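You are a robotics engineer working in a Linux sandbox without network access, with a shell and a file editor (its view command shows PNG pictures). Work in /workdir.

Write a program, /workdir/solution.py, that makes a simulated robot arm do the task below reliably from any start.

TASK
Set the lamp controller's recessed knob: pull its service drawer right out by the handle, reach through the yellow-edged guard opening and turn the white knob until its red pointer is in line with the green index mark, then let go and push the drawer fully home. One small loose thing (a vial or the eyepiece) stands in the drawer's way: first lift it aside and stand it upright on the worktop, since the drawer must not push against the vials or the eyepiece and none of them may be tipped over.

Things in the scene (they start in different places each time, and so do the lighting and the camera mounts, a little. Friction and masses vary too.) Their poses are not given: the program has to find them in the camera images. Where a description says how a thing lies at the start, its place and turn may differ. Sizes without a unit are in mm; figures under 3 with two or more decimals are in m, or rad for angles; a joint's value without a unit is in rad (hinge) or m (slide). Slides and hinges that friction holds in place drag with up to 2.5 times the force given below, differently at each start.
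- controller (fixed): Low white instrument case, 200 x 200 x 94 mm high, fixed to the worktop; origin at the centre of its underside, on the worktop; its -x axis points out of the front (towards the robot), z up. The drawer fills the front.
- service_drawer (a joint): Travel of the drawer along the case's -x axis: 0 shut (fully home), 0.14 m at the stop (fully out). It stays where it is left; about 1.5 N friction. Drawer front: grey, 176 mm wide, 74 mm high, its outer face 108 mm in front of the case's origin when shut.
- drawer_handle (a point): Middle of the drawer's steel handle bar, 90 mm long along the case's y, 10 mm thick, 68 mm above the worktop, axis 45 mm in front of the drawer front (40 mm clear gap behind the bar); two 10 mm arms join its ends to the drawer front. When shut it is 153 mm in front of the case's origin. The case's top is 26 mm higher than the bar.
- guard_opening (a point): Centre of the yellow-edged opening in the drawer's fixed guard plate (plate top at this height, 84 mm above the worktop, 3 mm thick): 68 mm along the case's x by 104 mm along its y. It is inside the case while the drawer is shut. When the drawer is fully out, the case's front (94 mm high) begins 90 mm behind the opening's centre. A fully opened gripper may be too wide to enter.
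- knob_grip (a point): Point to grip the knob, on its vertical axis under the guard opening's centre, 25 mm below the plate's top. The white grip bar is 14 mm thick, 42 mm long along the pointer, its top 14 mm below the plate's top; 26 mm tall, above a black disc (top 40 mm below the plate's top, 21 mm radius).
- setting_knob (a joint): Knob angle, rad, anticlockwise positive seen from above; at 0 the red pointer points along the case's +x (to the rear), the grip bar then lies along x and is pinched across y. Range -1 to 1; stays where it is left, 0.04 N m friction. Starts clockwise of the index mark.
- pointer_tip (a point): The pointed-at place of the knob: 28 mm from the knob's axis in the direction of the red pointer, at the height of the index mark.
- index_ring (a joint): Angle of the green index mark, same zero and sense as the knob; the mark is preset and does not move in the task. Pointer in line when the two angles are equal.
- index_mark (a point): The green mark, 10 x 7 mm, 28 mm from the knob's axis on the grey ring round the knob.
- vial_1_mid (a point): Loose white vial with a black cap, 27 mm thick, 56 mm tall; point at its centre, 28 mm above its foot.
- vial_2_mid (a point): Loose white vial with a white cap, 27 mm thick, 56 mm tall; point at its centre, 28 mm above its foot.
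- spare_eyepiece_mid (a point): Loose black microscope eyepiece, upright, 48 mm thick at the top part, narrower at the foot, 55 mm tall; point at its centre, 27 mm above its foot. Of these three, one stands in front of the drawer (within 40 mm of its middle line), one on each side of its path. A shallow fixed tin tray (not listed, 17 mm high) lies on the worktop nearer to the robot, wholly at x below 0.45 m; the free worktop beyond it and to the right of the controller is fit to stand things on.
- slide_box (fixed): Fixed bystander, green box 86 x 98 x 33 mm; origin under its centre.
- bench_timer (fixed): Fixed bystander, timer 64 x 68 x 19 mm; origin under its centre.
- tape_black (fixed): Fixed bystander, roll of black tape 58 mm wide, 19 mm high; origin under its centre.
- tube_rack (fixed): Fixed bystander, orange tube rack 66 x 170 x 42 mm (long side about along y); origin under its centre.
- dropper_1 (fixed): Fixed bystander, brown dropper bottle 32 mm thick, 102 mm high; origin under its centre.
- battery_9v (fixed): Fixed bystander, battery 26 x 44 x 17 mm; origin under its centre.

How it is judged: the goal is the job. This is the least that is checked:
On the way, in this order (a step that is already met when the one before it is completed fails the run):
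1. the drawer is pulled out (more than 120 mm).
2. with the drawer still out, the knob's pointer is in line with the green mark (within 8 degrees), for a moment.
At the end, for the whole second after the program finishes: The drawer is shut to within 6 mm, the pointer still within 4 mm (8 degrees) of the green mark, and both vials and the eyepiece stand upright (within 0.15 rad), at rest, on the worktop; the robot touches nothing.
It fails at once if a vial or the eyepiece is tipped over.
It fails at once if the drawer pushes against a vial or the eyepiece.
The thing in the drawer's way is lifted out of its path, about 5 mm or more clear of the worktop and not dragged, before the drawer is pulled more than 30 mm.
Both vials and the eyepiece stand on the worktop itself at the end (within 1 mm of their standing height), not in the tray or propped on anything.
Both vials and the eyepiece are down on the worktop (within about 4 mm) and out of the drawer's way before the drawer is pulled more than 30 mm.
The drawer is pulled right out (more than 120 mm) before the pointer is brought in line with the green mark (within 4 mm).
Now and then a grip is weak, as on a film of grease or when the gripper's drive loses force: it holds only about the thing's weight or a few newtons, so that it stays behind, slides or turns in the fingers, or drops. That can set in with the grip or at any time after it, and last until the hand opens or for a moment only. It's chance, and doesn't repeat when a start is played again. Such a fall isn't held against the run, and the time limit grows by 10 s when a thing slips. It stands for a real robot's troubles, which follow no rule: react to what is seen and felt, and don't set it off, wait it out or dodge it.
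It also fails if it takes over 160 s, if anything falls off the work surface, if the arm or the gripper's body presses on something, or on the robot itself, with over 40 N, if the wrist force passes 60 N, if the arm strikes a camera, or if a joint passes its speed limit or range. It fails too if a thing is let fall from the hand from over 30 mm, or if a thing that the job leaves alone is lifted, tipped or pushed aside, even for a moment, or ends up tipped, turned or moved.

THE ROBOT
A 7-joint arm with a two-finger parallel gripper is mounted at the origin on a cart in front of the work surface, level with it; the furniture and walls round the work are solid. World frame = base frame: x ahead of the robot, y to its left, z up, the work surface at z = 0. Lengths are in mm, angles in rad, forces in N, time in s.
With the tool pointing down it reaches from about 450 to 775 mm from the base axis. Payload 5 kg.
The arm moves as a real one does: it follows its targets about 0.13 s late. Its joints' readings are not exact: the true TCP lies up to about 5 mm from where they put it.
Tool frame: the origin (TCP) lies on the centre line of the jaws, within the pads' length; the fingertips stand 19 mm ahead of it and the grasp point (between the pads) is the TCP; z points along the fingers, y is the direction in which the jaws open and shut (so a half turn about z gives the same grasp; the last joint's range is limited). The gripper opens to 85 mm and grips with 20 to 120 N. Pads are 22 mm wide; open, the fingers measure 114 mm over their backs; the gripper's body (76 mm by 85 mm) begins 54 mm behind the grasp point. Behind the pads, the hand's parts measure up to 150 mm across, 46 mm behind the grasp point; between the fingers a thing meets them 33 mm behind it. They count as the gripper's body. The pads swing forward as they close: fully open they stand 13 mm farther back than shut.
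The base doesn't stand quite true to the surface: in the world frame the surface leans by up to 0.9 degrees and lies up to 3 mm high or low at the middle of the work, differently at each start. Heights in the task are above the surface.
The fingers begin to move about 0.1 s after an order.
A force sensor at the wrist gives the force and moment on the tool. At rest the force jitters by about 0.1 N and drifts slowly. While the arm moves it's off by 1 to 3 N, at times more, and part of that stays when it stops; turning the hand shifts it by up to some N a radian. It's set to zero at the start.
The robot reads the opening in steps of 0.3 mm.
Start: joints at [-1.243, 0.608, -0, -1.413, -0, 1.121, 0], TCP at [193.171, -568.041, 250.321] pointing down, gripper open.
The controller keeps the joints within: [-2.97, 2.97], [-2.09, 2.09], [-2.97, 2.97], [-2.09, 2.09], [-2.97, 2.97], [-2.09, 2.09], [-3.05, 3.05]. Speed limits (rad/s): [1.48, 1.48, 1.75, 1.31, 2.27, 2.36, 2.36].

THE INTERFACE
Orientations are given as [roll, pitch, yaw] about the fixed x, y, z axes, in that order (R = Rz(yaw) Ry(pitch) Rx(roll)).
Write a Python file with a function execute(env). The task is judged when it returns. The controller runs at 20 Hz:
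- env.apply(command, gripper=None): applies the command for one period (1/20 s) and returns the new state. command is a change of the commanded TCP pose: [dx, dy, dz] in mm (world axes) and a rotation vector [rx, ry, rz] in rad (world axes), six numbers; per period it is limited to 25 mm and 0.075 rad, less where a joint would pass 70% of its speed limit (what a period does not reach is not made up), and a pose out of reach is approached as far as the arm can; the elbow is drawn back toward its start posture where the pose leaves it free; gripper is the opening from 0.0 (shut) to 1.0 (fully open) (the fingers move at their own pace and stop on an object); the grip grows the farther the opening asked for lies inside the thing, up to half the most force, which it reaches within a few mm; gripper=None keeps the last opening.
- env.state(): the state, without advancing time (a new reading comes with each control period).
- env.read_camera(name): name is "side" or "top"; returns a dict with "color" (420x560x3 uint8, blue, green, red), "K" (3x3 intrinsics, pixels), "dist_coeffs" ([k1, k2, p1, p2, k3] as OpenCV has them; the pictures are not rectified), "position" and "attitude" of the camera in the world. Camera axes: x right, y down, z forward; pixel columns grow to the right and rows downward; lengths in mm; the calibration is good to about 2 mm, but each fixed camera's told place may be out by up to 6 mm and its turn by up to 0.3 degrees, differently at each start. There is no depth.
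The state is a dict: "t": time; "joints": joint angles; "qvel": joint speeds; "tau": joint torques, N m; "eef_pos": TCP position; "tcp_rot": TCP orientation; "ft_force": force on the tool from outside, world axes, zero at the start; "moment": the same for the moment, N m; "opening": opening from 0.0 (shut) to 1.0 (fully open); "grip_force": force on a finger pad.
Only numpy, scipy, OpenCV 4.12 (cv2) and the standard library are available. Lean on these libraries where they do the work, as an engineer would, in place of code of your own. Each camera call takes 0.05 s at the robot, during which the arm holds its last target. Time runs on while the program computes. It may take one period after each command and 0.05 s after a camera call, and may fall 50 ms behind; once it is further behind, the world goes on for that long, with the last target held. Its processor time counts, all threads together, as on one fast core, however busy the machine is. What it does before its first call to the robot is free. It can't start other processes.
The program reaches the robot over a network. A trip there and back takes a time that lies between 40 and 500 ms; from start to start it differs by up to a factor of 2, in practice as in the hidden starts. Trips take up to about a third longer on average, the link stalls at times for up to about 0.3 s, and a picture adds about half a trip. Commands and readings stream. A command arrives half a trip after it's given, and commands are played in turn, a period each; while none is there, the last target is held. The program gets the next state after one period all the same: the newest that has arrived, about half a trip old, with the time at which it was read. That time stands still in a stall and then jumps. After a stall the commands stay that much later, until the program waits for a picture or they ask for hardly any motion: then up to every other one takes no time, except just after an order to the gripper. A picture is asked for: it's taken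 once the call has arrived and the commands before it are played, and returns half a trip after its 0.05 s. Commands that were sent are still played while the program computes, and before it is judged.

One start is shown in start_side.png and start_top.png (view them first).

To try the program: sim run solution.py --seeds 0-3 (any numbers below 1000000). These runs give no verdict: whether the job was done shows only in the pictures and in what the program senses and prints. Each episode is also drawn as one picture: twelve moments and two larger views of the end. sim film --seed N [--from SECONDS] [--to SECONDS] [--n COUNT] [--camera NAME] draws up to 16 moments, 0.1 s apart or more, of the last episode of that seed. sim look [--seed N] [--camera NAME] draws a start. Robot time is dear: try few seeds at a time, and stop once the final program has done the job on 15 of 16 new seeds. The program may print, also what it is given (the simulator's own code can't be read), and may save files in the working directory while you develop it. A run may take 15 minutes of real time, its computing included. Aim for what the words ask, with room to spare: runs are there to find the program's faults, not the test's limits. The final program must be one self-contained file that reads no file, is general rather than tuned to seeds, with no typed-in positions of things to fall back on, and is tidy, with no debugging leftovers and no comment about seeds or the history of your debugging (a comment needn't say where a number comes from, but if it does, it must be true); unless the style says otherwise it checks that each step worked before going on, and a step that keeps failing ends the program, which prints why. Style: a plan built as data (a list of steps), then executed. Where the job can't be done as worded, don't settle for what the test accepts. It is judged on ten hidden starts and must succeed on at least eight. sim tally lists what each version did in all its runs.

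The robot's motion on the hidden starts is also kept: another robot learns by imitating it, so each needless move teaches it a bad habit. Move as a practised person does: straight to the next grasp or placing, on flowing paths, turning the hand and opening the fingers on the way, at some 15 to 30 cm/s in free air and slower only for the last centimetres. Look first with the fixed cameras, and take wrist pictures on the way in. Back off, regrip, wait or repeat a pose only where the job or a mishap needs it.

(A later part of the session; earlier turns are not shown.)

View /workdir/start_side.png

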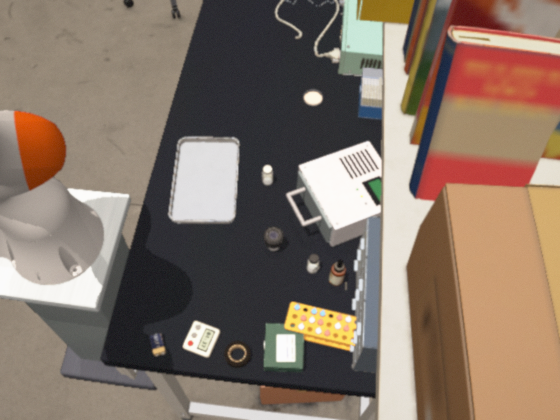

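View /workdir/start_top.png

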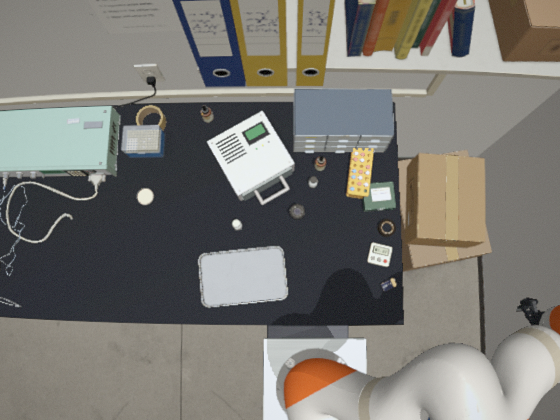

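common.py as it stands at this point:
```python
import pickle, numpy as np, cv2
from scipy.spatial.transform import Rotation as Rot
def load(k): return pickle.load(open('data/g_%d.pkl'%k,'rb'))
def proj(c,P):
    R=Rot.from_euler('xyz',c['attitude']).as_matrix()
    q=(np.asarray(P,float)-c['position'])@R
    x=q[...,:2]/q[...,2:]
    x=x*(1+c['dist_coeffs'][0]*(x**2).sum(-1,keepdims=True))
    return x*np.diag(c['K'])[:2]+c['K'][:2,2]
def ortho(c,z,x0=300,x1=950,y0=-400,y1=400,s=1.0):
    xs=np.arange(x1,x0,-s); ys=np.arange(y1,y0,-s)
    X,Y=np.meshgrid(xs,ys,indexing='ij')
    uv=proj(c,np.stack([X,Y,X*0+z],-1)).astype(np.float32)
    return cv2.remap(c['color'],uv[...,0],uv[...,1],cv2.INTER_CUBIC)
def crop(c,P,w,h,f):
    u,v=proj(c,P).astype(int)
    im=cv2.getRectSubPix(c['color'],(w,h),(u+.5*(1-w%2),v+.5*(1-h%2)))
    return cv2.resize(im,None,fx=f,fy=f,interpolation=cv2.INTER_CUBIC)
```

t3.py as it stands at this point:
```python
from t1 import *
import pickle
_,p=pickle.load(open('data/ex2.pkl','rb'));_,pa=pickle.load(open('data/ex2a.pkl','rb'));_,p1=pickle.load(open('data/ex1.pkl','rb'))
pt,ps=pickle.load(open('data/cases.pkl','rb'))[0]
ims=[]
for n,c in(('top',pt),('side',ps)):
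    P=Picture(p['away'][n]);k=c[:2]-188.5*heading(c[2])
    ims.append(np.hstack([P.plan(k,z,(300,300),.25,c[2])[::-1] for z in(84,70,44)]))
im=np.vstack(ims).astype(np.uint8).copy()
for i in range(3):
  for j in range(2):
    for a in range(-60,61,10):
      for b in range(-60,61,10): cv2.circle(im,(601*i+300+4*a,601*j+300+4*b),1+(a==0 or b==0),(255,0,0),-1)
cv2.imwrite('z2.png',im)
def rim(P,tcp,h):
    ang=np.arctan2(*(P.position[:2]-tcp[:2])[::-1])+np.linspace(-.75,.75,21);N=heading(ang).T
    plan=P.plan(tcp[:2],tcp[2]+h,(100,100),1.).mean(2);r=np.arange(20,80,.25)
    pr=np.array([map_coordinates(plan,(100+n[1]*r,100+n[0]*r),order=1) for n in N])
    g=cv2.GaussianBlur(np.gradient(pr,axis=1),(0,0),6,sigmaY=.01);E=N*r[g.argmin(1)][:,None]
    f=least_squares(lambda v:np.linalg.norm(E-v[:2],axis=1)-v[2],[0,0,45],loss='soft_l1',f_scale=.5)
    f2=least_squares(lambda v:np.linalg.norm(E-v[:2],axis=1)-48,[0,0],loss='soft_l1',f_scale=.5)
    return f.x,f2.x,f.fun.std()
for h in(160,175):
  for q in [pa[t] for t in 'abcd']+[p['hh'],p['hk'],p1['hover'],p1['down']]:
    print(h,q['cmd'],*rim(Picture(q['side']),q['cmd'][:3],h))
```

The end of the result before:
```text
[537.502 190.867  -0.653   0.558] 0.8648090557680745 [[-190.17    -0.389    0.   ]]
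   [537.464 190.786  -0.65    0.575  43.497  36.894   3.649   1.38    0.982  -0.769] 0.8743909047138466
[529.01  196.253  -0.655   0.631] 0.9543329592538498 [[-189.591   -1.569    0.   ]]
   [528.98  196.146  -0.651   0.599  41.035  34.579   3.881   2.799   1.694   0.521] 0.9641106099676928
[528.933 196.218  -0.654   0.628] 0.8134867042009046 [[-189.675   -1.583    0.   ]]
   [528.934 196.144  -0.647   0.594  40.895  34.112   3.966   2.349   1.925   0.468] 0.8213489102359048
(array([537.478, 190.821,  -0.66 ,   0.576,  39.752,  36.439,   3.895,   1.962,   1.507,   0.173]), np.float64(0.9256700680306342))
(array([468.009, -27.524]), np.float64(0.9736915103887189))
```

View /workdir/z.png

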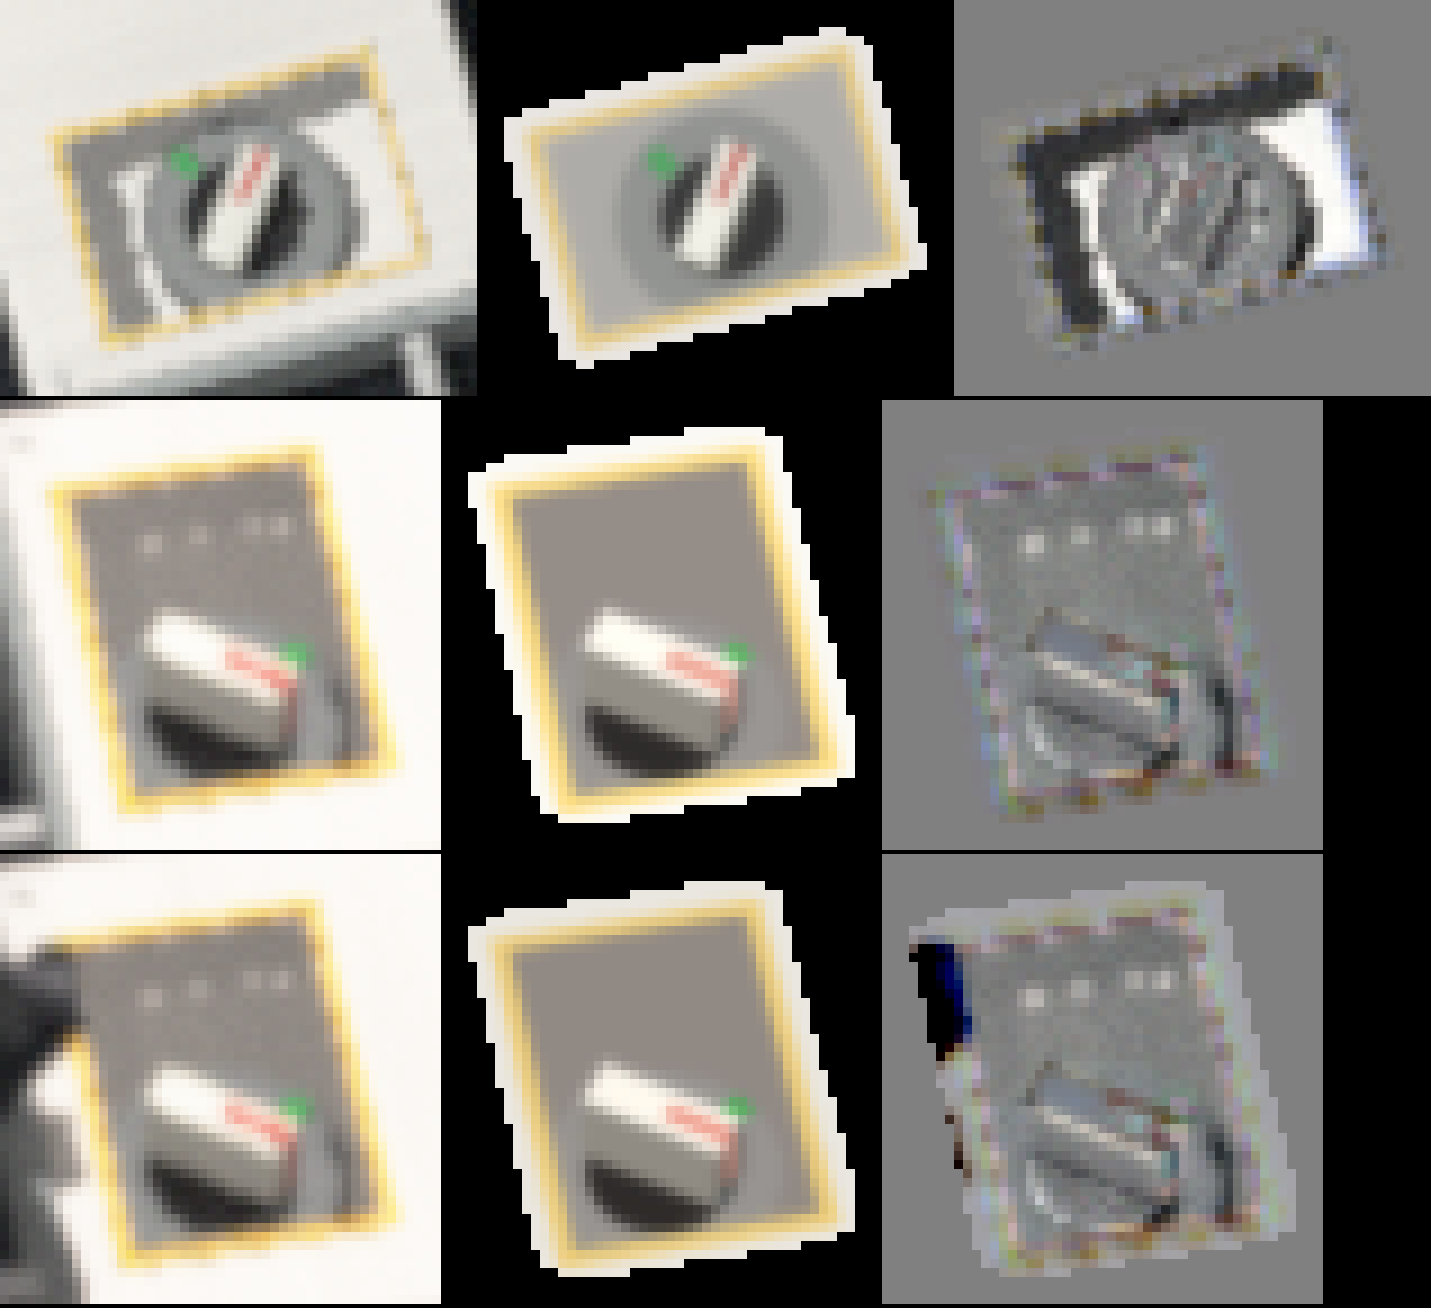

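```bash
cd /workdir; cat > solution.py <<'E'
"""Set the lamp controller's recessed knob.

The job is the list of steps in PLAN, at the end of the file. Lengths are in mm, angles in rad.

Seeing: things are located by drawing simple models of them into the camera pictures and fitting
the models' poses. The top camera is tied to the side camera by the case, and the side camera to
the robot by the wrist flange.

Touching: the arm is stiff and its readings come late, so contacts are made with a light grip that
slides before forces grow, and at places that have been measured beforehand.
"""
import itertools
from dataclasses import dataclass
from typing import Callable, Optional

import cv2
import numpy as np
from scipy.ndimage import gaussian_filter1d, map_coordinates
from scipy.optimize import least_squares
from scipy.signal import convolve
from scipy.spatial.transform import Rotation

# The controller, in the case's frame with the drawer shut.
CASE_TOP = 94.0
PLATE_TOP = 84.0
DRAWER_HALF_WIDTH = 88.0
FULL_TRAVEL = 140.0
HANDLE_X, HANDLE_Z, HANDLE_WIDTH = -153.0, 68.0, 10.0
KNOB_X, KNOB_WIDTH = -50.0, 14.0
RING_Z = 41.5
TRAY_END_X = 450.0

# The robot.
PERIOD = 0.05
FULL_OPENING = 85.0
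FLANGE_RADIUS, FLANGE_ABOVE_TCP = 44.5, 160.0
GRIP_PER_MM = 25.0          # pad force per mm that the asked opening lies inside a thing
PAD_STIFFNESS = 36.0        # pad force per mm that the read opening lies inside it
LIGHT_GRIP = 8.0
FORCE_LIMIT = 35.0

# The motions.
FAST, BRISK, SLOW = 280.0, 150.0, 40.0
TURN_RATE = 1.2
LOOK_Z = 105.0              # TCP above the thing in the way, for the picture of the flange
CLEAR_Z = 124.0             # fingertips clear of the case and the drawer
HANDLE_GRIP_Z = HANDLE_Z + 5
KNOB_GRIP_Z = PLATE_TOP - 11
LIFT = 48.0                 # the fingertips clear a thing that stays behind
PULL = FULL_TRAVEL - 2.5
HANDLE_OPENING = 32.0
POINTER_TOLERANCE = 0.06


class Setback(Exception):
    """A step's check failed."""


def require(condition, complaint):
    if not condition:
        raise Setback(complaint)


# ---------------------------------------------------------------- shapes
# A solid is the convex hull of some points, a layer is a list of solids of one colour, and a model
# is a list of layers in the order in which they are painted.

def heading(angle):
    return np.array([np.cos(angle), np.sin(angle)])


def placed(solid, xy, yaw=0.0):
    c, s = heading(yaw)
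    return solid @ np.array([[c, s, 0], [-s, c, 0], [0, 0, 1]]) + [*xy, 0]


def posed(layers, xy, yaw=0.0):
    return [[placed(solid, xy, yaw) for solid in layer] for layer in layers]


def box(xs, ys, zs):
    return np.array(list(itertools.product(xs, ys, zs)), float)


def round_solid(*rings):
    """A solid of revolution through the given (radius, height) rings."""
    around = heading(np.linspace(0, 2 * np.pi, 20, endpoint=False)).T
    return np.vstack([np.c_[r * around, np.full(len(around), z)] for r, z in rings])


def border(inner, outer, z):
    """The four flat strips between two centred rectangles, given by their half sizes."""
    return ([box((s * inner[0], s * outer[0]), (-outer[1], outer[1]), [z]) for s in (-1, 1)]
            + [box((-outer[0], outer[0]), (s * inner[1], s * outer[1]), [z]) for s in (-1, 1)])


CASE_SPAN = (-101, 101)     # the bright case looks a little larger than it is
CASE_LID = [
    [box(CASE_SPAN, CASE_SPAN, [CASE_TOP])],
    [box((22, 70), (-80, -8), [CASE_TOP + 1])],                                 # display frame
    [box((34, 66), (-73, -13), [CASE_TOP + 1])],                                # display
    [box((x - 2, x + 2), (12, 80), [CASE_TOP]) for x in range(6, 79, 12)],      # vents
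]
CASE_LID_GREYS = (0.0, 1.0, 0.0, 0.3, 0.3)
HANDLE = ([box((HANDLE_X - 4.5, HANDLE_X + 4.5), (-49.5, 49.5), (HANDLE_Z - 2, HANDLE_Z + 2))]
          + [box((HANDLE_X, -108), (y - 4.5, y + 4.5), (HANDLE_Z - 2, HANDLE_Z + 2)) for y in (-45, 45)])
CASE = [
    [box(CASE_SPAN, CASE_SPAN, (0, CASE_TOP))],
    [box(CASE_SPAN, CASE_SPAN[:1], (0, CASE_TOP))],                             # right wall
    [box((-108, -102), (-DRAWER_HALF_WIDTH, DRAWER_HALF_WIDTH), (14, 88))],     # drawer front
    [box((-108, -102), (-DRAWER_HALF_WIDTH, DRAWER_HALF_WIDTH), [88])],
    *CASE_LID,
    HANDLE,
]
CASE_GREYS = (0.2, 0.35, 0.6, 0.35, 0.7, 1.0, 0.2, 0.5, 0.4, 0.85)
CASE_FRONT = [box((-100, 10), (-100, 100), [CASE_TOP]), np.vstack(HANDLE)]      # never behind the shelf

RING = [[round_solid((35, RING_Z))]]
MARK = [[box((23, 33), (-3.5, 3.5), [RING_Z])]]
KNOB = [
    [round_solid((21, RING_Z), (21, 44))],
    [box((-21, 21), (-7, 7), (44, 70))],
    [box([21], (-7, 7), (44, 70))],
    [box((-21, 21), (-7, 7), [70])],
    [box((1.5, 21), (-2, 2), [70]), box([21], (-2, 2), (50, 70))],              # red pointer
]
GUARD = [border((34, 52), (60, 80), PLATE_TOP), border((34, 52), (38, 56), PLATE_TOP)]
MARK_LAYER = len(RING) + 1
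HUES = np.array([[0.12, 0.12, 0.12], [-0.5, 1.0, -0.5], [-0.87, 0.0, 0.87]])    # plays down shadows


@dataclass
class Kind:
    """A loose thing: how it is gripped, its model, and rough greys of the worktop and its layers."""
    name: str
    width: float
    grip_z: float
    layers: list
    greys: tuple


VIAL = [[round_solid((12.7, 0), (12.7, 44))], [round_solid((12.7, 44))],
        [round_solid((11.7, 46), (11.7, 55))], [round_solid((11.7, 55))]]
EYEPIECE = [[round_solid((15, 0), (15, 26))], [round_solid((23, 28), (23, 44))],
            [round_solid((23, 46), (20, 55))], [round_solid((10, 54))]]
KINDS = (
    Kind("black-capped vial", 26.7, 36.0, VIAL, (0.2, 0.75, 0.75, 0.28, 0.38)),
    Kind("white-capped vial", 26.7, 36.0, VIAL, (0.2, 0.8, 0.8, 0.8, 0.95)),
    Kind("eyepiece", 48.0, 41.0, EYEPIECE, (0.2, 0.45, 0.2, 0.38, 0.4)),
)


# ---------------------------------------------------------------- seeing

class Picture:
    """A camera picture and its calibration; `shift` corrects the camera's told place."""

    FINE = 5        # models are drawn this many times finer than the pixels
    BLUR = 0.6

    def __init__(self, shot, shift=(0.0, 0.0)):
        self.image = shot["color"].astype(np.float32)
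        self.K = np.asarray(shot["K"], float)
        self.dist = np.asarray(shot["dist_coeffs"], float)
        self.position = np.asarray(shot["position"], float) + [*shift, 0]
        self.to_camera = Rotation.from_euler("xyz", shot["attitude"]).as_matrix().T

    def project(self, points):
        seen = (points - self.position) @ self.to_camera.T
        return cv2.projectPoints(seen, np.zeros(3), np.zeros(3), self.K, self.dist)[0][:, 0]

    def window(self, solids, margin):
        """The pixel rectangle (x, y, width, height) round some solids."""
        outline = self.project(np.vstack(solids))
        low = np.maximum(np.floor(outline.min(0)).astype(int) - margin, 0)
        high = np.minimum(np.ceil(outline.max(0)).astype(int) + margin + 1, self.image.shape[1::-1])
        return (*low, *(high - low))

    def plan(self, centre, z, half, step, yaw=0.0, image=None):
        """The picture in grey, laid on the level plane at z; columns run along yaw, rows to its left."""
        u, v = np.r_[heading(yaw), 0] * step, np.r_[heading(yaw + np.pi / 2), 0] * step
        corner = np.r_[centre, z] - half[0] * u - half[1] * v
        rays = self.to_camera @ np.c_[u, v, corner - self.position]
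        maps = cv2.initUndistortRectifyMap(self.K, self.dist, None, np.linalg.inv(rays),
                                           (2 * int(half[0]) + 1, 2 * int(half[1]) + 1), cv2.CV_32FC1)
        grey = cv2.cvtColor(self.image, cv2.COLOR_BGR2GRAY) if image is None else image
        return cv2.remap(grey, *maps, cv2.INTER_LINEAR)

    def cover(self, layers, window):
        """The share of each pixel in the window that the background and each layer fills."""
        x, y, w, h = window
        solids = [(k, solid) for k, layer in enumerate(layers, 1) for solid in layer]
        pixels = (self.project(np.vstack([s for _, s in solids])) - [x, y] + 0.5) * self.FINE - 0.5
        outlines = np.split(np.rint(pixels * 16).astype(np.int32), np.cumsum([len(s) for _, s in solids]))
        labels = np.zeros((h * self.FINE, w * self.FINE), np.uint8)
        for (k, _), outline in zip(solids, outlines):
            cv2.fillConvexPoly(labels, cv2.convexHull(outline), k, shift=4)
        shares = [cv2.resize((labels == k).view(np.uint8) * 255, (w, h), interpolation=cv2.INTER_AREA)
                  for k in range(len(layers) + 1)]
        return cv2.GaussianBlur(np.dstack(shares).astype(np.float32) / 255, (5, 5), self.BLUR)

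    def sketch(self, layers, greys):
        """What the camera would see of a model painted in the given greys."""
        x, y, w, h = window = self.window(sum(layers, []), 3)
        image = np.full(self.image.shape[:2], greys[0], np.float32)
        image[y:y + h, x:x + w] = self.cover(layers, window) @ np.float32(greys)
        return image


class Patch:
    """The pixels on and round some solids, to be explained by a model."""

    def __init__(self, picture, solids, margin, channels=np.eye(3)):
        self.picture = picture
        x, y, w, h = self.window = picture.window(solids, margin + 2)
        inside = (picture.cover([solids], self.window)[..., 1] > 0.4).view(np.uint8)
        self.mask = cv2.dilate(inside, cv2.getStructuringElement(cv2.MORPH_ELLIPSE, (2 * margin + 1,) * 2)) > 0
        self.values = picture.image[y:y + h, x:x + w][self.mask] @ channels.T

    def explain(self, layers):
        """The best colours for the background and the layers, and what they leave unexplained."""
        shares = self.picture.cover(layers, self.window)[self.mask].astype(float)
        mean = self.values.mean(0)
        normal = shares.T @ shares + 0.01 * np.eye(shares.shape[1])
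        colours = np.linalg.solve(normal, shares.T @ (self.values - mean)) + mean
        return colours, self.values - shares @ colours


def fit(patches, model, start, steps):
    """Refine a model's parameters; returns them and the share of the pixels' variance explained."""
    start, steps = np.asarray(start, float), np.asarray(steps, float)

    def misfit(u):
        layers = model(start + u * steps)
        return np.concatenate([patch.explain(layers)[1].ravel() for patch in patches])

    def slopes(u):
        return np.column_stack([(misfit(u + e) - misfit(u - e)) / 2 for e in np.eye(len(u))])

    best = least_squares(misfit, np.zeros(len(start)), slopes, x_scale=3.0, ftol=3e-3, max_nfev=7)
    spread = sum(len(patch.values) * patch.values.var(0).sum() for patch in patches)
    return start + best.x * steps, 1 - 2 * best.cost / spread


def search(pictures, layers, greys, centre, z, size, reach, yaw=0.0, step=2.0):
    """Slide a posed model by up to `reach` along and across yaw; returns the best score and shift.

    The part that is matched lies within `size` of `centre`, seen on the level plane at z.
    """
    size, reach = (np.rint(np.divide(a, step)).astype(int) for a in (size, reach))
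    score = np.mean([cv2.matchTemplate(p.plan(centre, z, size + reach, step, yaw),
                                       p.plan(centre, z, size, step, yaw, p.sketch(layers, greys)),
                                       cv2.TM_CCOEFF_NORMED) for p in pictures], axis=0)
    _, best, _, at = cv2.minMaxLoc(score)
    along, across = (at - reach) * step
    return best, along * heading(yaw) + across * heading(yaw + np.pi / 2)


def find_case(top):
    """The case's (x, y, yaw), looked for over all of the worktop that the arm can reach."""
    step, half, centre = 5.0, np.array([70, 120]), np.array([650.0, 0.0])
    plan = cv2.GaussianBlur(top.plan(centre, CASE_TOP, half, step), (0, 0), 0.8)
    matches = []
    for yaw in np.arange(-1.2, 1.2, 0.06):
        template = np.zeros((61, 61), np.float32)
        for layer, grey in zip(posed(CASE_LID, (30 * step, 30 * step), yaw), CASE_LID_GREYS[1:]):
            for solid in layer:
                corners = np.rint(solid[:, :2] / step * 16).astype(np.int32)
                cv2.fillConvexPoly(template, cv2.convexHull(corners), grey, shift=4)
        _, score, _, at = cv2.minMaxLoc(cv2.matchTemplate(plan, template, cv2.TM_CCOEFF_NORMED))
        matches.append((score, *(centre + (at - half + 30) * step), yaw))
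    x, y, yaw = max(matches)[1:]
    patch = Patch(top, posed([CASE[0] + CASE_FRONT], (x, y), yaw)[0], 3)
    pose, quality = fit([patch], lambda p: posed(CASE, p[:2], p[2]), (x, y, yaw), (1, 1, 0.01))
    require(quality > 0.85, "the controller is not seen from the top")
    return pose


def refind_case(side, xy, yaw):
    """Where the side camera puts the case that the top camera puts at xy."""
    front = xy - 75 * heading(yaw)
    xy = xy + search([side], posed(CASE, xy, yaw), CASE_GREYS, front, CASE_TOP, (90, 120), (30, 30), yaw)[1]
    patch = Patch(side, posed([CASE_FRONT], xy, yaw)[0], 3)
    xy, quality = fit([patch], lambda p: posed(CASE, p, yaw), xy, (1, 1))
    require(quality > 0.8, "the controller is not seen from the side")
    return xy


def spot_thing(pictures, kind, centre, reach, yaw):
    """Score and rough place of the best match for an upright thing within reach of centre."""
    size = (kind.width / 2 + 14, kind.width / 2 + 24)
    score, shift = search(pictures, posed(kind.layers, centre), kind.greys, centre, 30.0, size, reach, yaw)
    return score, centre + shift


def locate_thing(pictures, kind, xy):
    """Exact place of an upright thing that stands near xy, and the quality of the fit."""
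    patches = [Patch(p, sum(posed(kind.layers, xy), []), 3) for p in pictures]
    return fit(patches, lambda p: posed(kind.layers, p), xy, (1, 1))


def flange_offset(side, tcp):
    """How far from its known place the side camera sees the lower rim of the wrist flange."""
    half, depths = 90, np.arange(-22.0, 22.0, 0.25)
    plan = side.plan(tcp[:2], tcp[2] + FLANGE_ABOVE_TCP, (half, half), 1.0)
    toward = side.position[:2] - tcp[:2]
    normals = heading(np.arctan2(toward[1], toward[0]) + np.linspace(-0.75, 0.75, 25)).T
    offset = np.zeros(2)
    for _ in range(3):
        rays = offset + normals[:, None] * (FLANGE_RADIUS + depths)[:, None]
        profiles = map_coordinates(plan, (half + rays[..., 1], half + rays[..., 0]), order=1)
        darkening = -gaussian_filter1d(profiles, 6, axis=1, order=1)
        first = np.argmax(darkening > 0.4 * darkening.max(1, keepdims=True), axis=1)
        edge = np.array([ray[i + np.argmax(d[i:i + 20])] for ray, d, i in zip(rays, darkening, first)])
        circle = least_squares(lambda c: np.linalg.norm(edge - c, axis=1) - FLANGE_RADIUS,
                               offset, loss="cauchy", f_scale=1.0)
        offset = circle.x
    require(np.mean(np.abs(circle.fun) < 1.0) > 0.6 and np.linalg.norm(offset) < 25,
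            "the wrist flange is not seen")
    return offset


def knob_model(xy, yaw, pointer, mark):
    return (posed(RING, xy) + posed(MARK, xy, yaw + mark) + posed(KNOB, xy, yaw + pointer)
            + posed(GUARD, xy, yaw))


def read_knob(picture, near, yaw, known_mark=None):
    """The knob's place, the pointer's angle and the mark's (None when too little of it shows)."""
    yellow = picture.image[..., 1:].mean(2) - picture.image[..., 0]
    size, reach = np.array([44, 62]), np.array([40, 12])
    edge = picture.sketch(posed(GUARD[1:], near, yaw), (0.0, 1.0))
    score = cv2.matchTemplate(picture.plan(near, PLATE_TOP, size + reach, 1.0, yaw, yellow),
                              picture.plan(near, PLATE_TOP, size, 1.0, yaw, edge), cv2.TM_CCOEFF_NORMED)
    _, best, _, at = cv2.minMaxLoc(score)
    require(best > 0.45, "the guard opening is not seen")
    xy = placed(np.r_[at - reach, 0], near, yaw)[:2]
    patch = Patch(picture, [placed(box((-38, 38), (-56, 56), [PLATE_TOP]), xy, yaw)], 2, HUES)

    def misfit(pointer, mark):
        return np.square(patch.explain(knob_model(xy, yaw, pointer, mark))[1]).sum()

    angles = np.arange(-1.05, 1.1, 0.1)
    pointer = min(angles, key=lambda a: misfit(a, np.pi if known_mark is None else known_mark))
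    if known_mark is not None:
        found, _ = fit([patch], lambda p: knob_model(p[:2], yaw, p[2], known_mark), (*xy, pointer), (1, 1, 0.04))
        return found[:2], found[2], known_mark
    mark = min(angles, key=lambda a: misfit(pointer, a))
    found, _ = fit([patch], lambda p: knob_model(p[:2], yaw, *p[2:]), (*xy, pointer, mark), (1, 1, 0.04, 0.04))
    xy, pointer, mark = found[:2], *found[2:]
    model = knob_model(xy, yaw, pointer, mark)
    showing = (picture.cover(model, patch.window)[..., MARK_LAYER].sum()
               / picture.cover(model[:MARK_LAYER], patch.window)[..., MARK_LAYER].sum())
    greenness = patch.explain(model)[0][MARK_LAYER, 1]
    return xy, pointer, (mark if showing > 0.4 and greenness > 30 else None)


def free_worktop(top, centre, reach, step=4.0):
    """Grid points round centre, and how far each is from anything that stands out from the worktop."""
    half = int(reach / step)
    plan = cv2.GaussianBlur(top.plan(centre, 10.0, (half, half), step), (0, 0), 0.8)
    small = cv2.morphologyEx(plan, cv2.MORPH_TOPHAT, np.ones((21, 21), np.uint8)) > 28
    bright = plan > np.percentile(plan, 35) + 55
    room = cv2.distanceTransform((~(small | bright)).view(np.uint8), cv2.DIST_L2, 5) * step
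    rows, columns = np.indices(plan.shape).reshape(2, -1)
    return centre + (np.c_[columns, rows] - half) * step, room.ravel()


# ---------------------------------------------------------------- moving

class Arm:
    """The robot with its tool pointing down. A pose is (x, y, z, yaw); openings are in mm."""

    SMOOTHING = np.hanning(11)[1:-1] / np.hanning(11).sum()

    def __init__(self, env):
        self.env = env
        self.state = env.state()
        self.pose = np.r_[self.state["eef_pos"], self.state["tcp_rot"][2]]
        self.asked = FULL_OPENING
        self.rest_force = np.zeros(3)

    @property
    def position(self):
        return np.asarray(self.state["eef_pos"], float)

    @property
    def force(self):
        return self.state["ft_force"] - self.rest_force

    @property
    def opening(self):
        return self.state["opening"] * FULL_OPENING

    @property
    def grip_force(self):
        return self.state["grip_force"]

    def send(self, pose):
        change = pose - self.pose
        self.state = self.env.apply([*change[:3], 0.0, 0.0, change[3]], self.asked / FULL_OPENING)
        self.pose = np.array(pose, float)

    def step(self, pose=None):
        """One period; on a hard contact the arm gives way and the step is broken off."""
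        self.send(self.pose if pose is None else pose)
        force = np.linalg.norm(self.force)
        if force > FORCE_LIMIT:
            relieved = np.r_[self.position + 2 * self.force / force, self.pose[3]]
            for pose in np.linspace(self.pose, relieved, 4)[1:]:
                self.send(pose)
            for _ in range(20):
                self.send(relieved)
            raise Setback(f"the hand met something with {force:.0f} N")

    def wait(self, seconds, until=lambda: False):
        for _ in range(round(seconds / PERIOD)):
            if until():
                return True
            self.step()
        return until()

    def path(self, *legs):
        """One pose per period through the (pose, speed) legs, with corners and ends rounded."""
        poses, times = [self.pose], [0.0]
        for pose, speed in legs:
            change = np.subtract(pose, poses[-1])
            times.append(times[-1] + max(np.linalg.norm(change[:3]) / speed, abs(change[3]) / TURN_RATE, 1e-3))
            poses.append(np.asarray(pose, float))
        lead = len(self.SMOOTHING) - 2
        ticks = np.arange(-lead, np.ceil(times[-1] / PERIOD) + lead + 2) * PERIOD
        rough = np.column_stack([np.interp(ticks, times, axis) for axis in np.transpose(poses)])
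        return convolve(rough, self.SMOOTHING[:, None], mode="valid", method="direct")

    def move(self, *legs, opening=None, watch=lambda: None):
        """Follow the legs; a new opening is taken up half way."""
        path = self.path(*legs)
        for i, pose in enumerate(path):
            if opening is not None and i >= len(path) // 2:
                self.asked = opening
            self.step(pose)
            watch()

    def swing_legs(self, goal, z):
        """Legs that swing round the base to the pose `goal`, no lower than z until the end."""
        ends = [(np.hypot(*p[:2]), np.arctan2(p[1], p[0]), max(p[2], z), p[3]) for p in (self.pose, goal)]
        arc = [np.r_[r * heading(a), height, yaw] for r, a, height, yaw in np.linspace(*ends, 16)]
        rise = [(arc[0], BRISK)] if self.pose[2] < z else []
        return rise + [(p, FAST) for p in arc[1:] if np.linalg.norm(p[:2] - goal[:2]) > 40] + [(goal, FAST)]

    def at(self, xy=None, z=None, yaw=None):
        """The commanded pose with some of its parts replaced."""
        x, y, height, turn = self.pose
        return np.r_[(x, y) if xy is None else xy, height if z is None else z, turn if yaw is None else yaw]

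    def arrived(self, within):
        turn = Rotation.from_euler("xyz", self.state["tcp_rot"]) * Rotation.from_euler(
            "xyz", [np.pi, 0, self.pose[3]]).inv()
        return np.linalg.norm(self.position - self.pose[:3]) < within and turn.magnitude() < 0.01

    def settle(self, within=0.5):
        """Wait until the readings show the arm at its target."""
        require(self.wait(2.5, lambda: self.arrived(within)), "the arm did not reach its target")

    def zero_force(self):
        self.rest_force = np.array(self.state["ft_force"], float)

    def look(self, camera):
        self.wait(0.15)
        shot = self.env.read_camera(camera)
        self.step()
        return shot

    def open(self, opening):
        """Open the fingers, allowing for the time they take."""
        travel = max(opening - self.asked, 0.0)
        self.asked = opening
        self.wait(0.1 + min(travel, 12.0) / 120)

    def grip(self, width, rate, comply=lambda: None):
        """Close at `rate` mm/s to a light grip on a thing of about the given width."""
        def close_to(opening, rate, until=lambda: False):
            while self.asked > opening and not until():
                self.asked = max(opening, self.asked - rate * PERIOD)
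                self.step(comply())

        def touching():
            return self.grip_force > 3 and self.opening < width + 4

        close_to(width - LIGHT_GRIP / GRIP_PER_MM, rate)
        forces = []
        for _ in range(50):
            self.step(comply())
            if self.opening < width + 0.2 or touching() and abs(self.force[:2]).max() < 5:
                forces.append(self.grip_force)
            if len(forces) >= 3 and np.ptp(forces[-3:]) < 1.0:
                break
        if touching():
            self.asked += (self.grip_force - LIGHT_GRIP) / GRIP_PER_MM
            return
        close_to(width - 6, 2.0, touching)
        require(self.wait(1.0, touching), "there is nothing of the right size between the fingers")
        self.asked = self.opening + self.grip_force / PAD_STIFFNESS - LIGHT_GRIP / GRIP_PER_MM

    def renew_grip(self, width):
        """If the load has pried the fingers apart, open them a little and close again."""
        if self.opening > width + 0.8:
            print("the grip gave way; gripping again")
            self.open(self.opening + 3)
            self.wait(0.3)
            self.grip(width, 12.0)


# ---------------------------------------------------------------- the steps

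class Job:
    """What is known of the scene, in the frame of the robot's readings, and the steps that use it."""

    def __init__(self, env):
        self.arm = Arm(env)
        self.shift = {"top": np.zeros(2), "side": np.zeros(2)}
        self.case = self.yaw = self.inward = self.left = None
        self.kind = self.thing = self.others = self.spot = self.lift = None
        self.travel = 0.0
        self.handle = self.knob = self.pointer = self.mark = None

    def picture(self, camera):
        return Picture(self.arm.look(camera), self.shift[camera])

    def on_case(self, x, y=0.0):
        return self.case + x * self.inward + y * self.left

    def in_the_way(self, xy):
        return abs((xy - self.case) @ self.left) < DRAWER_HALF_WIDTH + self.kind.width / 2 + 8

    def nearest_yaw(self, yaw):
        """Of the two hand yaws a quarter turn from `yaw`, the one nearer to the present one."""
        return yaw + np.copysign(np.pi / 2, self.arm.pose[3] - yaw)

    def stand_back(self, xy):
        """Raise the hand and swing it to the right, so that both cameras see xy."""
        aside = 520 * heading(np.arctan2(xy[1], xy[0]) - 0.6)
        self.arm.move(*self.arm.swing_legs(self.arm.at(aside, 170.0), 150.0))

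    # The loose thing.

    def survey(self):
        shots = {camera: self.arm.env.read_camera(camera) for camera in ("top", "side")}
        *seen, self.yaw = find_case(Picture(shots["top"]))
        self.inward, self.left = heading(self.yaw), heading(self.yaw + np.pi / 2)
        self.case = refind_case(Picture(shots["side"]), np.array(seen), self.yaw)
        self.shift["top"] = self.case - seen
        pictures = [Picture(shots[camera], self.shift[camera]) for camera in ("top", "side")]

        zones = [(self.on_case(-235), (60, 55)), (self.on_case(-205, 155), (85, 60)),
                 (self.on_case(-205, -155), (85, 60))]
        matches = [[spot_thing(pictures, kind, *zone, self.yaw) for kind in KINDS] for zone in zones]
        order = max(itertools.permutations(range(3)), key=lambda o: sum(m[k][0] for m, k in zip(matches, o)))
        self.kind = KINDS[order[0]]
        self.thing, quality = locate_thing(pictures, self.kind, matches[0][order[0]][1])
        require(quality > 0.6, "the thing in the drawer's way is not seen")
        self.others = [matches[zone][order[zone]][1] for zone in (1, 2)]
        self.choose_spot(pictures[0])

    def choose_spot(self, top):
        """The nearest roomy place right of the drawer's path, if possible by a clear straight way."""
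        points, room = free_worktop(top, self.on_case(-240, -200), 240)
        radius = self.kind.width / 2
        fits = ((room > radius + 42) & (points[:, 0] > TRAY_END_X + radius)
                & ((points - self.case) @ self.left < -(DRAWER_HALF_WIDTH + radius + 40))
                & (np.linalg.norm(points, axis=1) < 650))
        for other in self.others:
            fits &= np.linalg.norm(points - other, axis=1) > radius + 70
        require(fits.any(), "there is no free place to stand the thing")
        ways = points[fits] - self.thing
        lengths = np.linalg.norm(ways, axis=1)
        blocked = np.zeros(len(ways), bool)
        for other in self.others:
            share = np.clip(ways @ (other - self.thing) / lengths ** 2, 0, 1)
            blocked |= np.linalg.norm(self.thing + share[:, None] * ways - other, axis=1) < radius + 42
        best = np.argmin(lengths + 120 * blocked)
        self.spot, self.lift = self.thing + ways[best], 75.0 if blocked[best] else LIFT

    def reach_over_thing(self):
        arm = self.arm
        arm.move(*arm.swing_legs(arm.at(self.thing, LOOK_Z, self.yaw), CLEAR_Z + 6),
                 opening=min(self.kind.width + 36, FULL_OPENING))
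        side = self.picture("side")
        arm.settle()
        correction = -flange_offset(side, arm.position)
        for place in (*self.shift.values(), self.case, self.thing, self.spot, *self.others):
            place += correction

    def grip_thing(self):
        arm, z = self.arm, self.kind.grip_z
        arm.zero_force()
        arm.move((arm.at(self.thing, 78.0), BRISK), (arm.at(self.thing, z), 90.0))
        arm.grip(self.kind.width, 60.0)

    def set_thing_aside(self):
        arm, z = self.arm, self.kind.grip_z
        empty = []

        def still_held():
            empty.append(arm.grip_force < 0.2)
            require(empty[-4:] != [True] * 4, f"the {self.kind.name} slipped from the fingers")

        arm.move((arm.at(z=z + self.lift), 100.0), (arm.at(self.spot, z + self.lift), 170.0),
                 (arm.at(self.spot, z + 8), 100.0), (arm.at(self.spot, z - 4.5), 30.0), watch=still_held)
        require(arm.wait(2.0, lambda: arm.force[2] > 4 and arm.position[2] < z + 5 or arm.arrived(0.3)),
                "the arm did not come down")
        self.thing = self.spot.copy()
        arm.open(self.kind.width + 22)

    def find_thing_again(self):
        """After a mishap: let go low down, stand back and see where the thing has got to."""
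        arm, start = self.arm, self.thing
        if arm.grip_force > 1:
            arm.move((arm.at(z=self.kind.grip_z), SLOW))
        arm.open(min(self.kind.width + 22, FULL_OPENING))
        self.stand_back(self.spot)
        pictures = [self.picture(camera) for camera in ("top", "side")]
        first = self.on_case(-235)
        _, near = max((spot_thing(pictures, self.kind, centre, (45, 45), self.yaw)
                       for centre in np.linspace(first, self.spot, 4)), key=lambda match: match[0])
        self.thing, quality = locate_thing(pictures, self.kind, near)
        require(quality > 0.6, f"the {self.kind.name} is not seen standing")
        return "reach over the thing" if self.in_the_way(self.thing) else "grip the handle"

    # The drawer.

    def take_handle(self, xy):
        """From wherever the hand is, come down over the handle bar and grip it."""
        arm, yaw = self.arm, self.nearest_yaw(self.yaw)
        arm.move((arm.at(z=CLEAR_Z), BRISK), (arm.at(xy, CLEAR_Z, yaw), 250.0),
                 (arm.at(xy, HANDLE_GRIP_Z, yaw), 110.0), opening=HANDLE_OPENING)
        arm.grip(HANDLE_WIDTH, 50.0)
        self.handle = arm.position[:2]

    def grip_handle(self):
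        # Aiming a little short draws the drawer out rather than pressing it against its stop.
        self.take_handle(self.on_case(HANDLE_X - 2.0))

    def check_way_clear(self):
        side = self.picture("side")
        score, near = spot_thing([side], self.kind, self.thing, (20, 20), self.yaw)
        self.thing, quality = locate_thing([side], self.kind, near)
        require(score > 0.4 and quality > 0.5 and not self.in_the_way(self.thing),
                f"the {self.kind.name} does not stand where it was put")

    def see_knob(self):
        """With the handle in the hand: measure the drawer's travel and read the knob."""
        arm = self.arm
        near = arm.pose[:2] + (KNOB_X - HANDLE_X) * self.inward
        seen, self.pointer, self.mark = read_knob(self.picture("side"), near, self.yaw, self.mark)
        self.travel = KNOB_X - (seen - self.case) @ self.inward
        self.handle = arm.position[:2]
        self.knob = seen + self.inward * ((self.handle - seen) @ self.inward + KNOB_X - HANDLE_X)

    def pull_drawer(self):
        arm = self.arm
        out = self.on_case(HANDLE_X - PULL)
        arm.move((arm.at(out + 12 * self.inward), BRISK), (arm.at(out), SLOW))
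        self.see_knob()
        if arm.opening > HANDLE_WIDTH + 0.8:
            arm.renew_grip(HANDLE_WIDTH)
            self.see_knob()
        if FULL_TRAVEL - 15 < self.travel < FULL_TRAVEL - 6:
            arm.move((arm.at(arm.pose[:2] - (PULL - self.travel) * self.inward), SLOW))
            self.see_knob()
        require(self.travel > FULL_TRAVEL - 6, f"the drawer is only {self.travel:.0f} mm out")

    def push_drawer(self):
        arm = self.arm
        home = self.handle + self.travel * self.inward
        arm.move((arm.at(home - 12 * self.inward), BRISK), (arm.at(home + 0.8 * self.inward), SLOW))
        arm.settle(3.0)
        arm.wait(0.2)
        arm.renew_grip(HANDLE_WIDTH)
        for _ in range(5):
            if arm.force @ self.inward < -7:
                break
            arm.move((arm.at(arm.pose[:2] + self.inward), SLOW))
            arm.wait(0.8, lambda: arm.force @ self.inward < -7)
        require(arm.force @ self.inward < -7 and (home - arm.position[:2]) @ self.inward < 3,
                "the drawer's stop is not felt")

    def withdraw(self):
        arm = self.arm
        arm.open(HANDLE_OPENING)
        arm.move((arm.at(z=CLEAR_Z + 20), BRISK))
        arm.settle(2.0)
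        require(arm.grip_force < 0.5, "the hand is not free")

    # The knob.

    def find_hidden_mark(self):
        """The grip bar can hide the mark from the side; the top camera sees it once the arm is away."""
        if self.mark is None:
            self.arm.open(HANDLE_OPENING)
            self.stand_back(self.knob)
            _, self.pointer, self.mark = read_knob(self.picture("top"), self.knob, self.yaw)
            require(self.mark is not None, "the green mark is not seen")

    def grip_knob(self):
        arm, yaw = self.arm, self.yaw + self.pointer
        jaws = heading(yaw + np.pi / 2)
        if arm.asked < 20:
            arm.open(HANDLE_OPENING - 6)
        arm.move((arm.at(z=max(CLEAR_Z, arm.pose[2])), BRISK), (arm.at(self.knob, CLEAR_Z, yaw), 250.0),
                 (arm.at(self.knob, PLATE_TOP + 10, yaw), 110.0), (arm.at(self.knob, KNOB_GRIP_Z, yaw), 60.0),
                 opening=KNOB_WIDTH + 13)

        def centre_on_bar():
            """One pad touching alone tells how far the bar is off the middle of the jaws."""
            push = arm.force @ jaws
            if abs(push) < 6:
                return None
            off = (arm.position[:2] - arm.pose[:2]) @ jaws + np.sign(push) * max(arm.opening - KNOB_WIDTH, 0) / 2
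            return arm.at(arm.pose[:2] + np.clip(off / (jaws @ self.left), -0.8, 0.8) * self.left)

        arm.asked = KNOB_WIDTH + 7
        arm.grip(KNOB_WIDTH, 6.0, centre_on_bar)

    def turn_knob(self):
        arm = self.arm
        for pose in arm.path((arm.at(yaw=self.yaw + self.mark), SLOW)):
            give = 0.25 * (arm.position[:2] - arm.pose[:2])
            arm.step(arm.at(arm.pose[:2] + give, yaw=pose[3]))
        arm.settle(2.0)
        arm.renew_grip(KNOB_WIDTH)
        require(abs(arm.opening - KNOB_WIDTH) < 1.2, "the knob's bar is not square between the pads")
        arm.open(KNOB_WIDTH + 10)

    def check_pointer(self):
        self.take_handle(self.handle)
        self.see_knob()
        require(abs(self.pointer - self.mark) < POINTER_TOLERANCE,
                f"the pointer is {np.degrees(self.pointer - self.mark):.0f} degrees off the mark")

    def let_go(self):
        """After a mishap: free the fingers before a step is tried again."""
        self.arm.open(max(self.arm.asked, self.arm.opening, KNOB_WIDTH + 10))


# ---------------------------------------------------------------- the plan

@dataclass
class Step:
    """If `action` fails, `remedy` is run and the plan goes on at the step it names, or at `resume`."""
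    name: str
    action: Callable
    remedy: Optional[Callable] = None
    resume: Optional[str] = None


PLAN = [
    Step("survey the bench", Job.survey),
    Step("reach over the thing", Job.reach_over_thing),
    Step("grip the thing", Job.grip_thing, Job.find_thing_again),
    Step("set the thing aside", Job.set_thing_aside, Job.find_thing_again),
    Step("grip the handle", Job.grip_handle, Job.let_go),
    Step("check that the way is clear", Job.check_way_clear, Job.find_thing_again),
    Step("pull the drawer out", Job.pull_drawer),
    Step("find the mark if it is hidden", Job.find_hidden_mark),
    Step("grip the knob", Job.grip_knob, Job.let_go),
    Step("turn the knob", Job.turn_knob, Job.let_go, resume="check the pointer"),
    Step("check the pointer", Job.check_pointer, Job.let_go, resume="grip the knob"),
    Step("push the drawer home", Job.push_drawer),
    Step("withdraw", Job.withdraw),
]
TRIES = 3


def execute(env):
    cv2.setNumThreads(1)
    job = Job(env)
    names = [step.name for step in PLAN]
    failures = dict.fromkeys(names, 0)
    index = 0
    while index < len(PLAN):
        step = PLAN[index]
        try:
            step.action(job)
            index += 1
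        except Setback as setback:
            failures[step.name] += 1
            print(f"'{step.name}' failed: {setback}")
            if failures[step.name] == TRIES:
                print(f"stopping: '{step.name}' failed {TRIES} times")
                return
            try:
                resume = step.remedy(job) if step.remedy else None
            except Setback as setback:
                print(f"stopping: {setback}")
                return
            index = names.index(resume or step.resume or step.name)
    print("done: the knob is set and the drawer is shut")
E
cat > t5.py <<'E'
import solution as S, numpy as np, time, cv2, pickle, glob
from common import load
np.set_printoptions(precision=2,suppress=True,linewidth=200)
class Env:
    def __init__(s,d): s.d=d
    def state(s): return s.d['s']
    def read_camera(s,n): return s.d[n]
sp,lo=S.spot_thing,S.locate_thing;rec=[]
def sp2(*a): r=sp(*a);rec.append(r[0]);return r
def lo2(*a): r=lo(*a);rec.append(r[1]);rec.append(np.linalg.norm(r[0]-a[2]));return r
S.spot_thing=sp2;S.locate_thing=lo2;cv2.setNumThreads(1)
ims=[]
D=[load(k) for k in range(12)]
for k,d in enumerate(D):
    rec.clear();j=S.Job(Env(d));t=time.process_time();j.survey();t=time.process_time()-t
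    L=lambda p:np.array([(p-j.case)@j.inward,(p-j.case)@j.left]).round()
    print(k,j.kind.name[:5],np.array(rec),L(j.thing),[tuple(L(o).tolist()) for o in j.others],j.spot,j.lift,round(t,2))
    P=S.Picture(d['top'],j.shift['top']);im=cv2.resize(d['top']['color'],None,fx=2,fy=2)
    for p,c in[(j.thing,(0,0,255)),(j.spot,(0,255,0))]+[(o,(255,255,0)) for o in j.others]:
        cv2.circle(im,tuple((P.project(np.array([[*p,30.]]))[0]*2+.5).astype(int)),16,c)
    u,v=(P.project(np.array([[580,120,30.]]))[0]*2).astype(int);ims.append(im[v-160:v+160,u-230:u+230])
cv2.imwrite('z.png',np.vstack([np.hstack(ims[i:i+4]) for i in(0,4,8)]))
_,p=pickle.load(open('data/ex2.pkl','rb'));_,pa=pickle.load(open('data/ex2a.pkl','rb'))
for q in [pa[t] for t in 'abcd']+[p['hk']]:
    print([S.flange_offset(S.Picture(q['side'],s),q['cmd'][:3])-s for s in((0,0),(15,-12),(-12,14),(14,12))])
t=time.process_time()
print(S.read_knob(S.Picture(p['out2']['side']),np.array([533,193.]),.27),time.process_time()-t,S.read_knob(S.Picture(p['away']['top']),np.array([533,193.]),.27))
E
export OMP_NUM_THREADS=1 OPENBLAS_NUM_THREADS=1; python3 t5.py
```

View /workdir/z.png

```text
0 white [0.83 0.99 0.71 0.97 0.8  0.58 0.49 0.62 0.92 0.98 0.89] [-211.   33.] [(-161.0, 155.0), (-161.0, -155.0)] [501.52  43.29] 48.0 0.18
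1 black [0.97 0.81 0.59 0.47 0.6  0.92 0.8  0.98 0.75 0.96 0.8 ] [-225.   -5.] [(-159.0, 131.0), (-209.0, -135.0)] [571.12 -16.49] 48.0 0.2
2 eyepi [0.55 0.66 0.89 0.97 0.79 0.55 0.82 0.98 0.7  0.84 1.28] [-217.   17.] [(-173.0, 147.0), (-199.0, -139.0)] [478.18  22.87] 48.0 0.19
3 eyepi [0.47 0.63 0.87 0.81 0.98 0.69 0.97 0.8  0.62 0.85 2.25] [-231.   -5.] [(-151.0, 133.0), (-201.0, -141.0)] [524.37 -38.98] 48.0 0.17
4 black [0.96 0.84 0.58 0.46 0.58 0.88 0.78 0.98 0.73 0.95 0.76] [-217.   -9.] [(-145.0, 145.0), (-199.0, -135.0)] [477.05   9.11] 48.0 0.17
5 white [0.79 0.98 0.69 0.96 0.84 0.58 0.54 0.67 0.91 0.97 0.22] [-233.  -10.] [(-183.0, 157.0), (-199.0, -133.0)] [464.69  48.2 ] 48.0 0.13
6 eyepi [0.48 0.63 0.92 0.98 0.82 0.57 0.78 0.98 0.74 0.88 0.65] [-205.   11.] [(-155.0, 135.0), (-239.0, -131.0)] [641.92  57.51] 48.0 0.14
7 eyepi [0.43 0.56 0.9  0.75 0.97 0.71 0.96 0.8  0.59 0.84 1.39] [-226.   29.] [(-149.0, 143.0), (-217.0, -145.0)] [621.    95.46] 48.0 0.17
8 eyepi [0.44 0.6  0.91 0.97 0.82 0.56 0.77 0.98 0.73 0.86 1.58] [-209.   -8.] [(-179.0, 143.0), (-223.0, -149.0)] [510.19  53.54] 48.0 0.16
9 black [0.97 0.82 0.6  0.77 0.98 0.71 0.7  0.64 0.9  0.96 0.4 ] [-213.   34.] [(-183.0, 141.0), (-237.0, -135.0)] [540.61 -57.69] 48.0 0.17
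10 eyepi [0.47 0.63 0.91 0.95 0.78 0.55 0.82 0.98 0.72 0.85 0.8 ] [-219.  -29.] [(-167.0, 155.0), (-187.0, -137.0)] [476.25 -33.9 ] 75.0 0.16
11 white [0.79 0.98 0.66 0.55 0.61 0.83 0.97 0.78 0.58 0.97 1.01] [-230.   34.] [(-141.0, 145.0), (-179.0, -149.0)] [481.08  70.98] 48.0 0.14
[array([-2.9 ,  1.33]), array([-2.91,  1.34]), array([-2.85,  1.32]), array([-2.93,  1.31])]
[array([-3.19,  0.87]), array([-3.31,  0.9 ]), array([-3.18,  0.87]), array([-3.27,  0.91])]
[array([-2.41,  0.95]), array([-2.32,  0.94]), array([-2.42,  0.95]), array([-2.38,  0.95])]
[array([-1.48,  2.55]), array([-1.44,  2.55]), array([-1.49,  2.53]), array([-1.45,  2.54])]
[array([-2.67,  1.21]), array([-2.54,  1.26]), array([-2.66,  1.21]), array([-2.52,  1.26])]
(array([528.91, 196.19]), np.float64(-0.651583742117048), np.float64(0.5789982318024839)) 0.06491272500000012 (array([537.43, 190.85]), np.float64(-0.6571753450015443), np.float64(0.5744352461476251))
```

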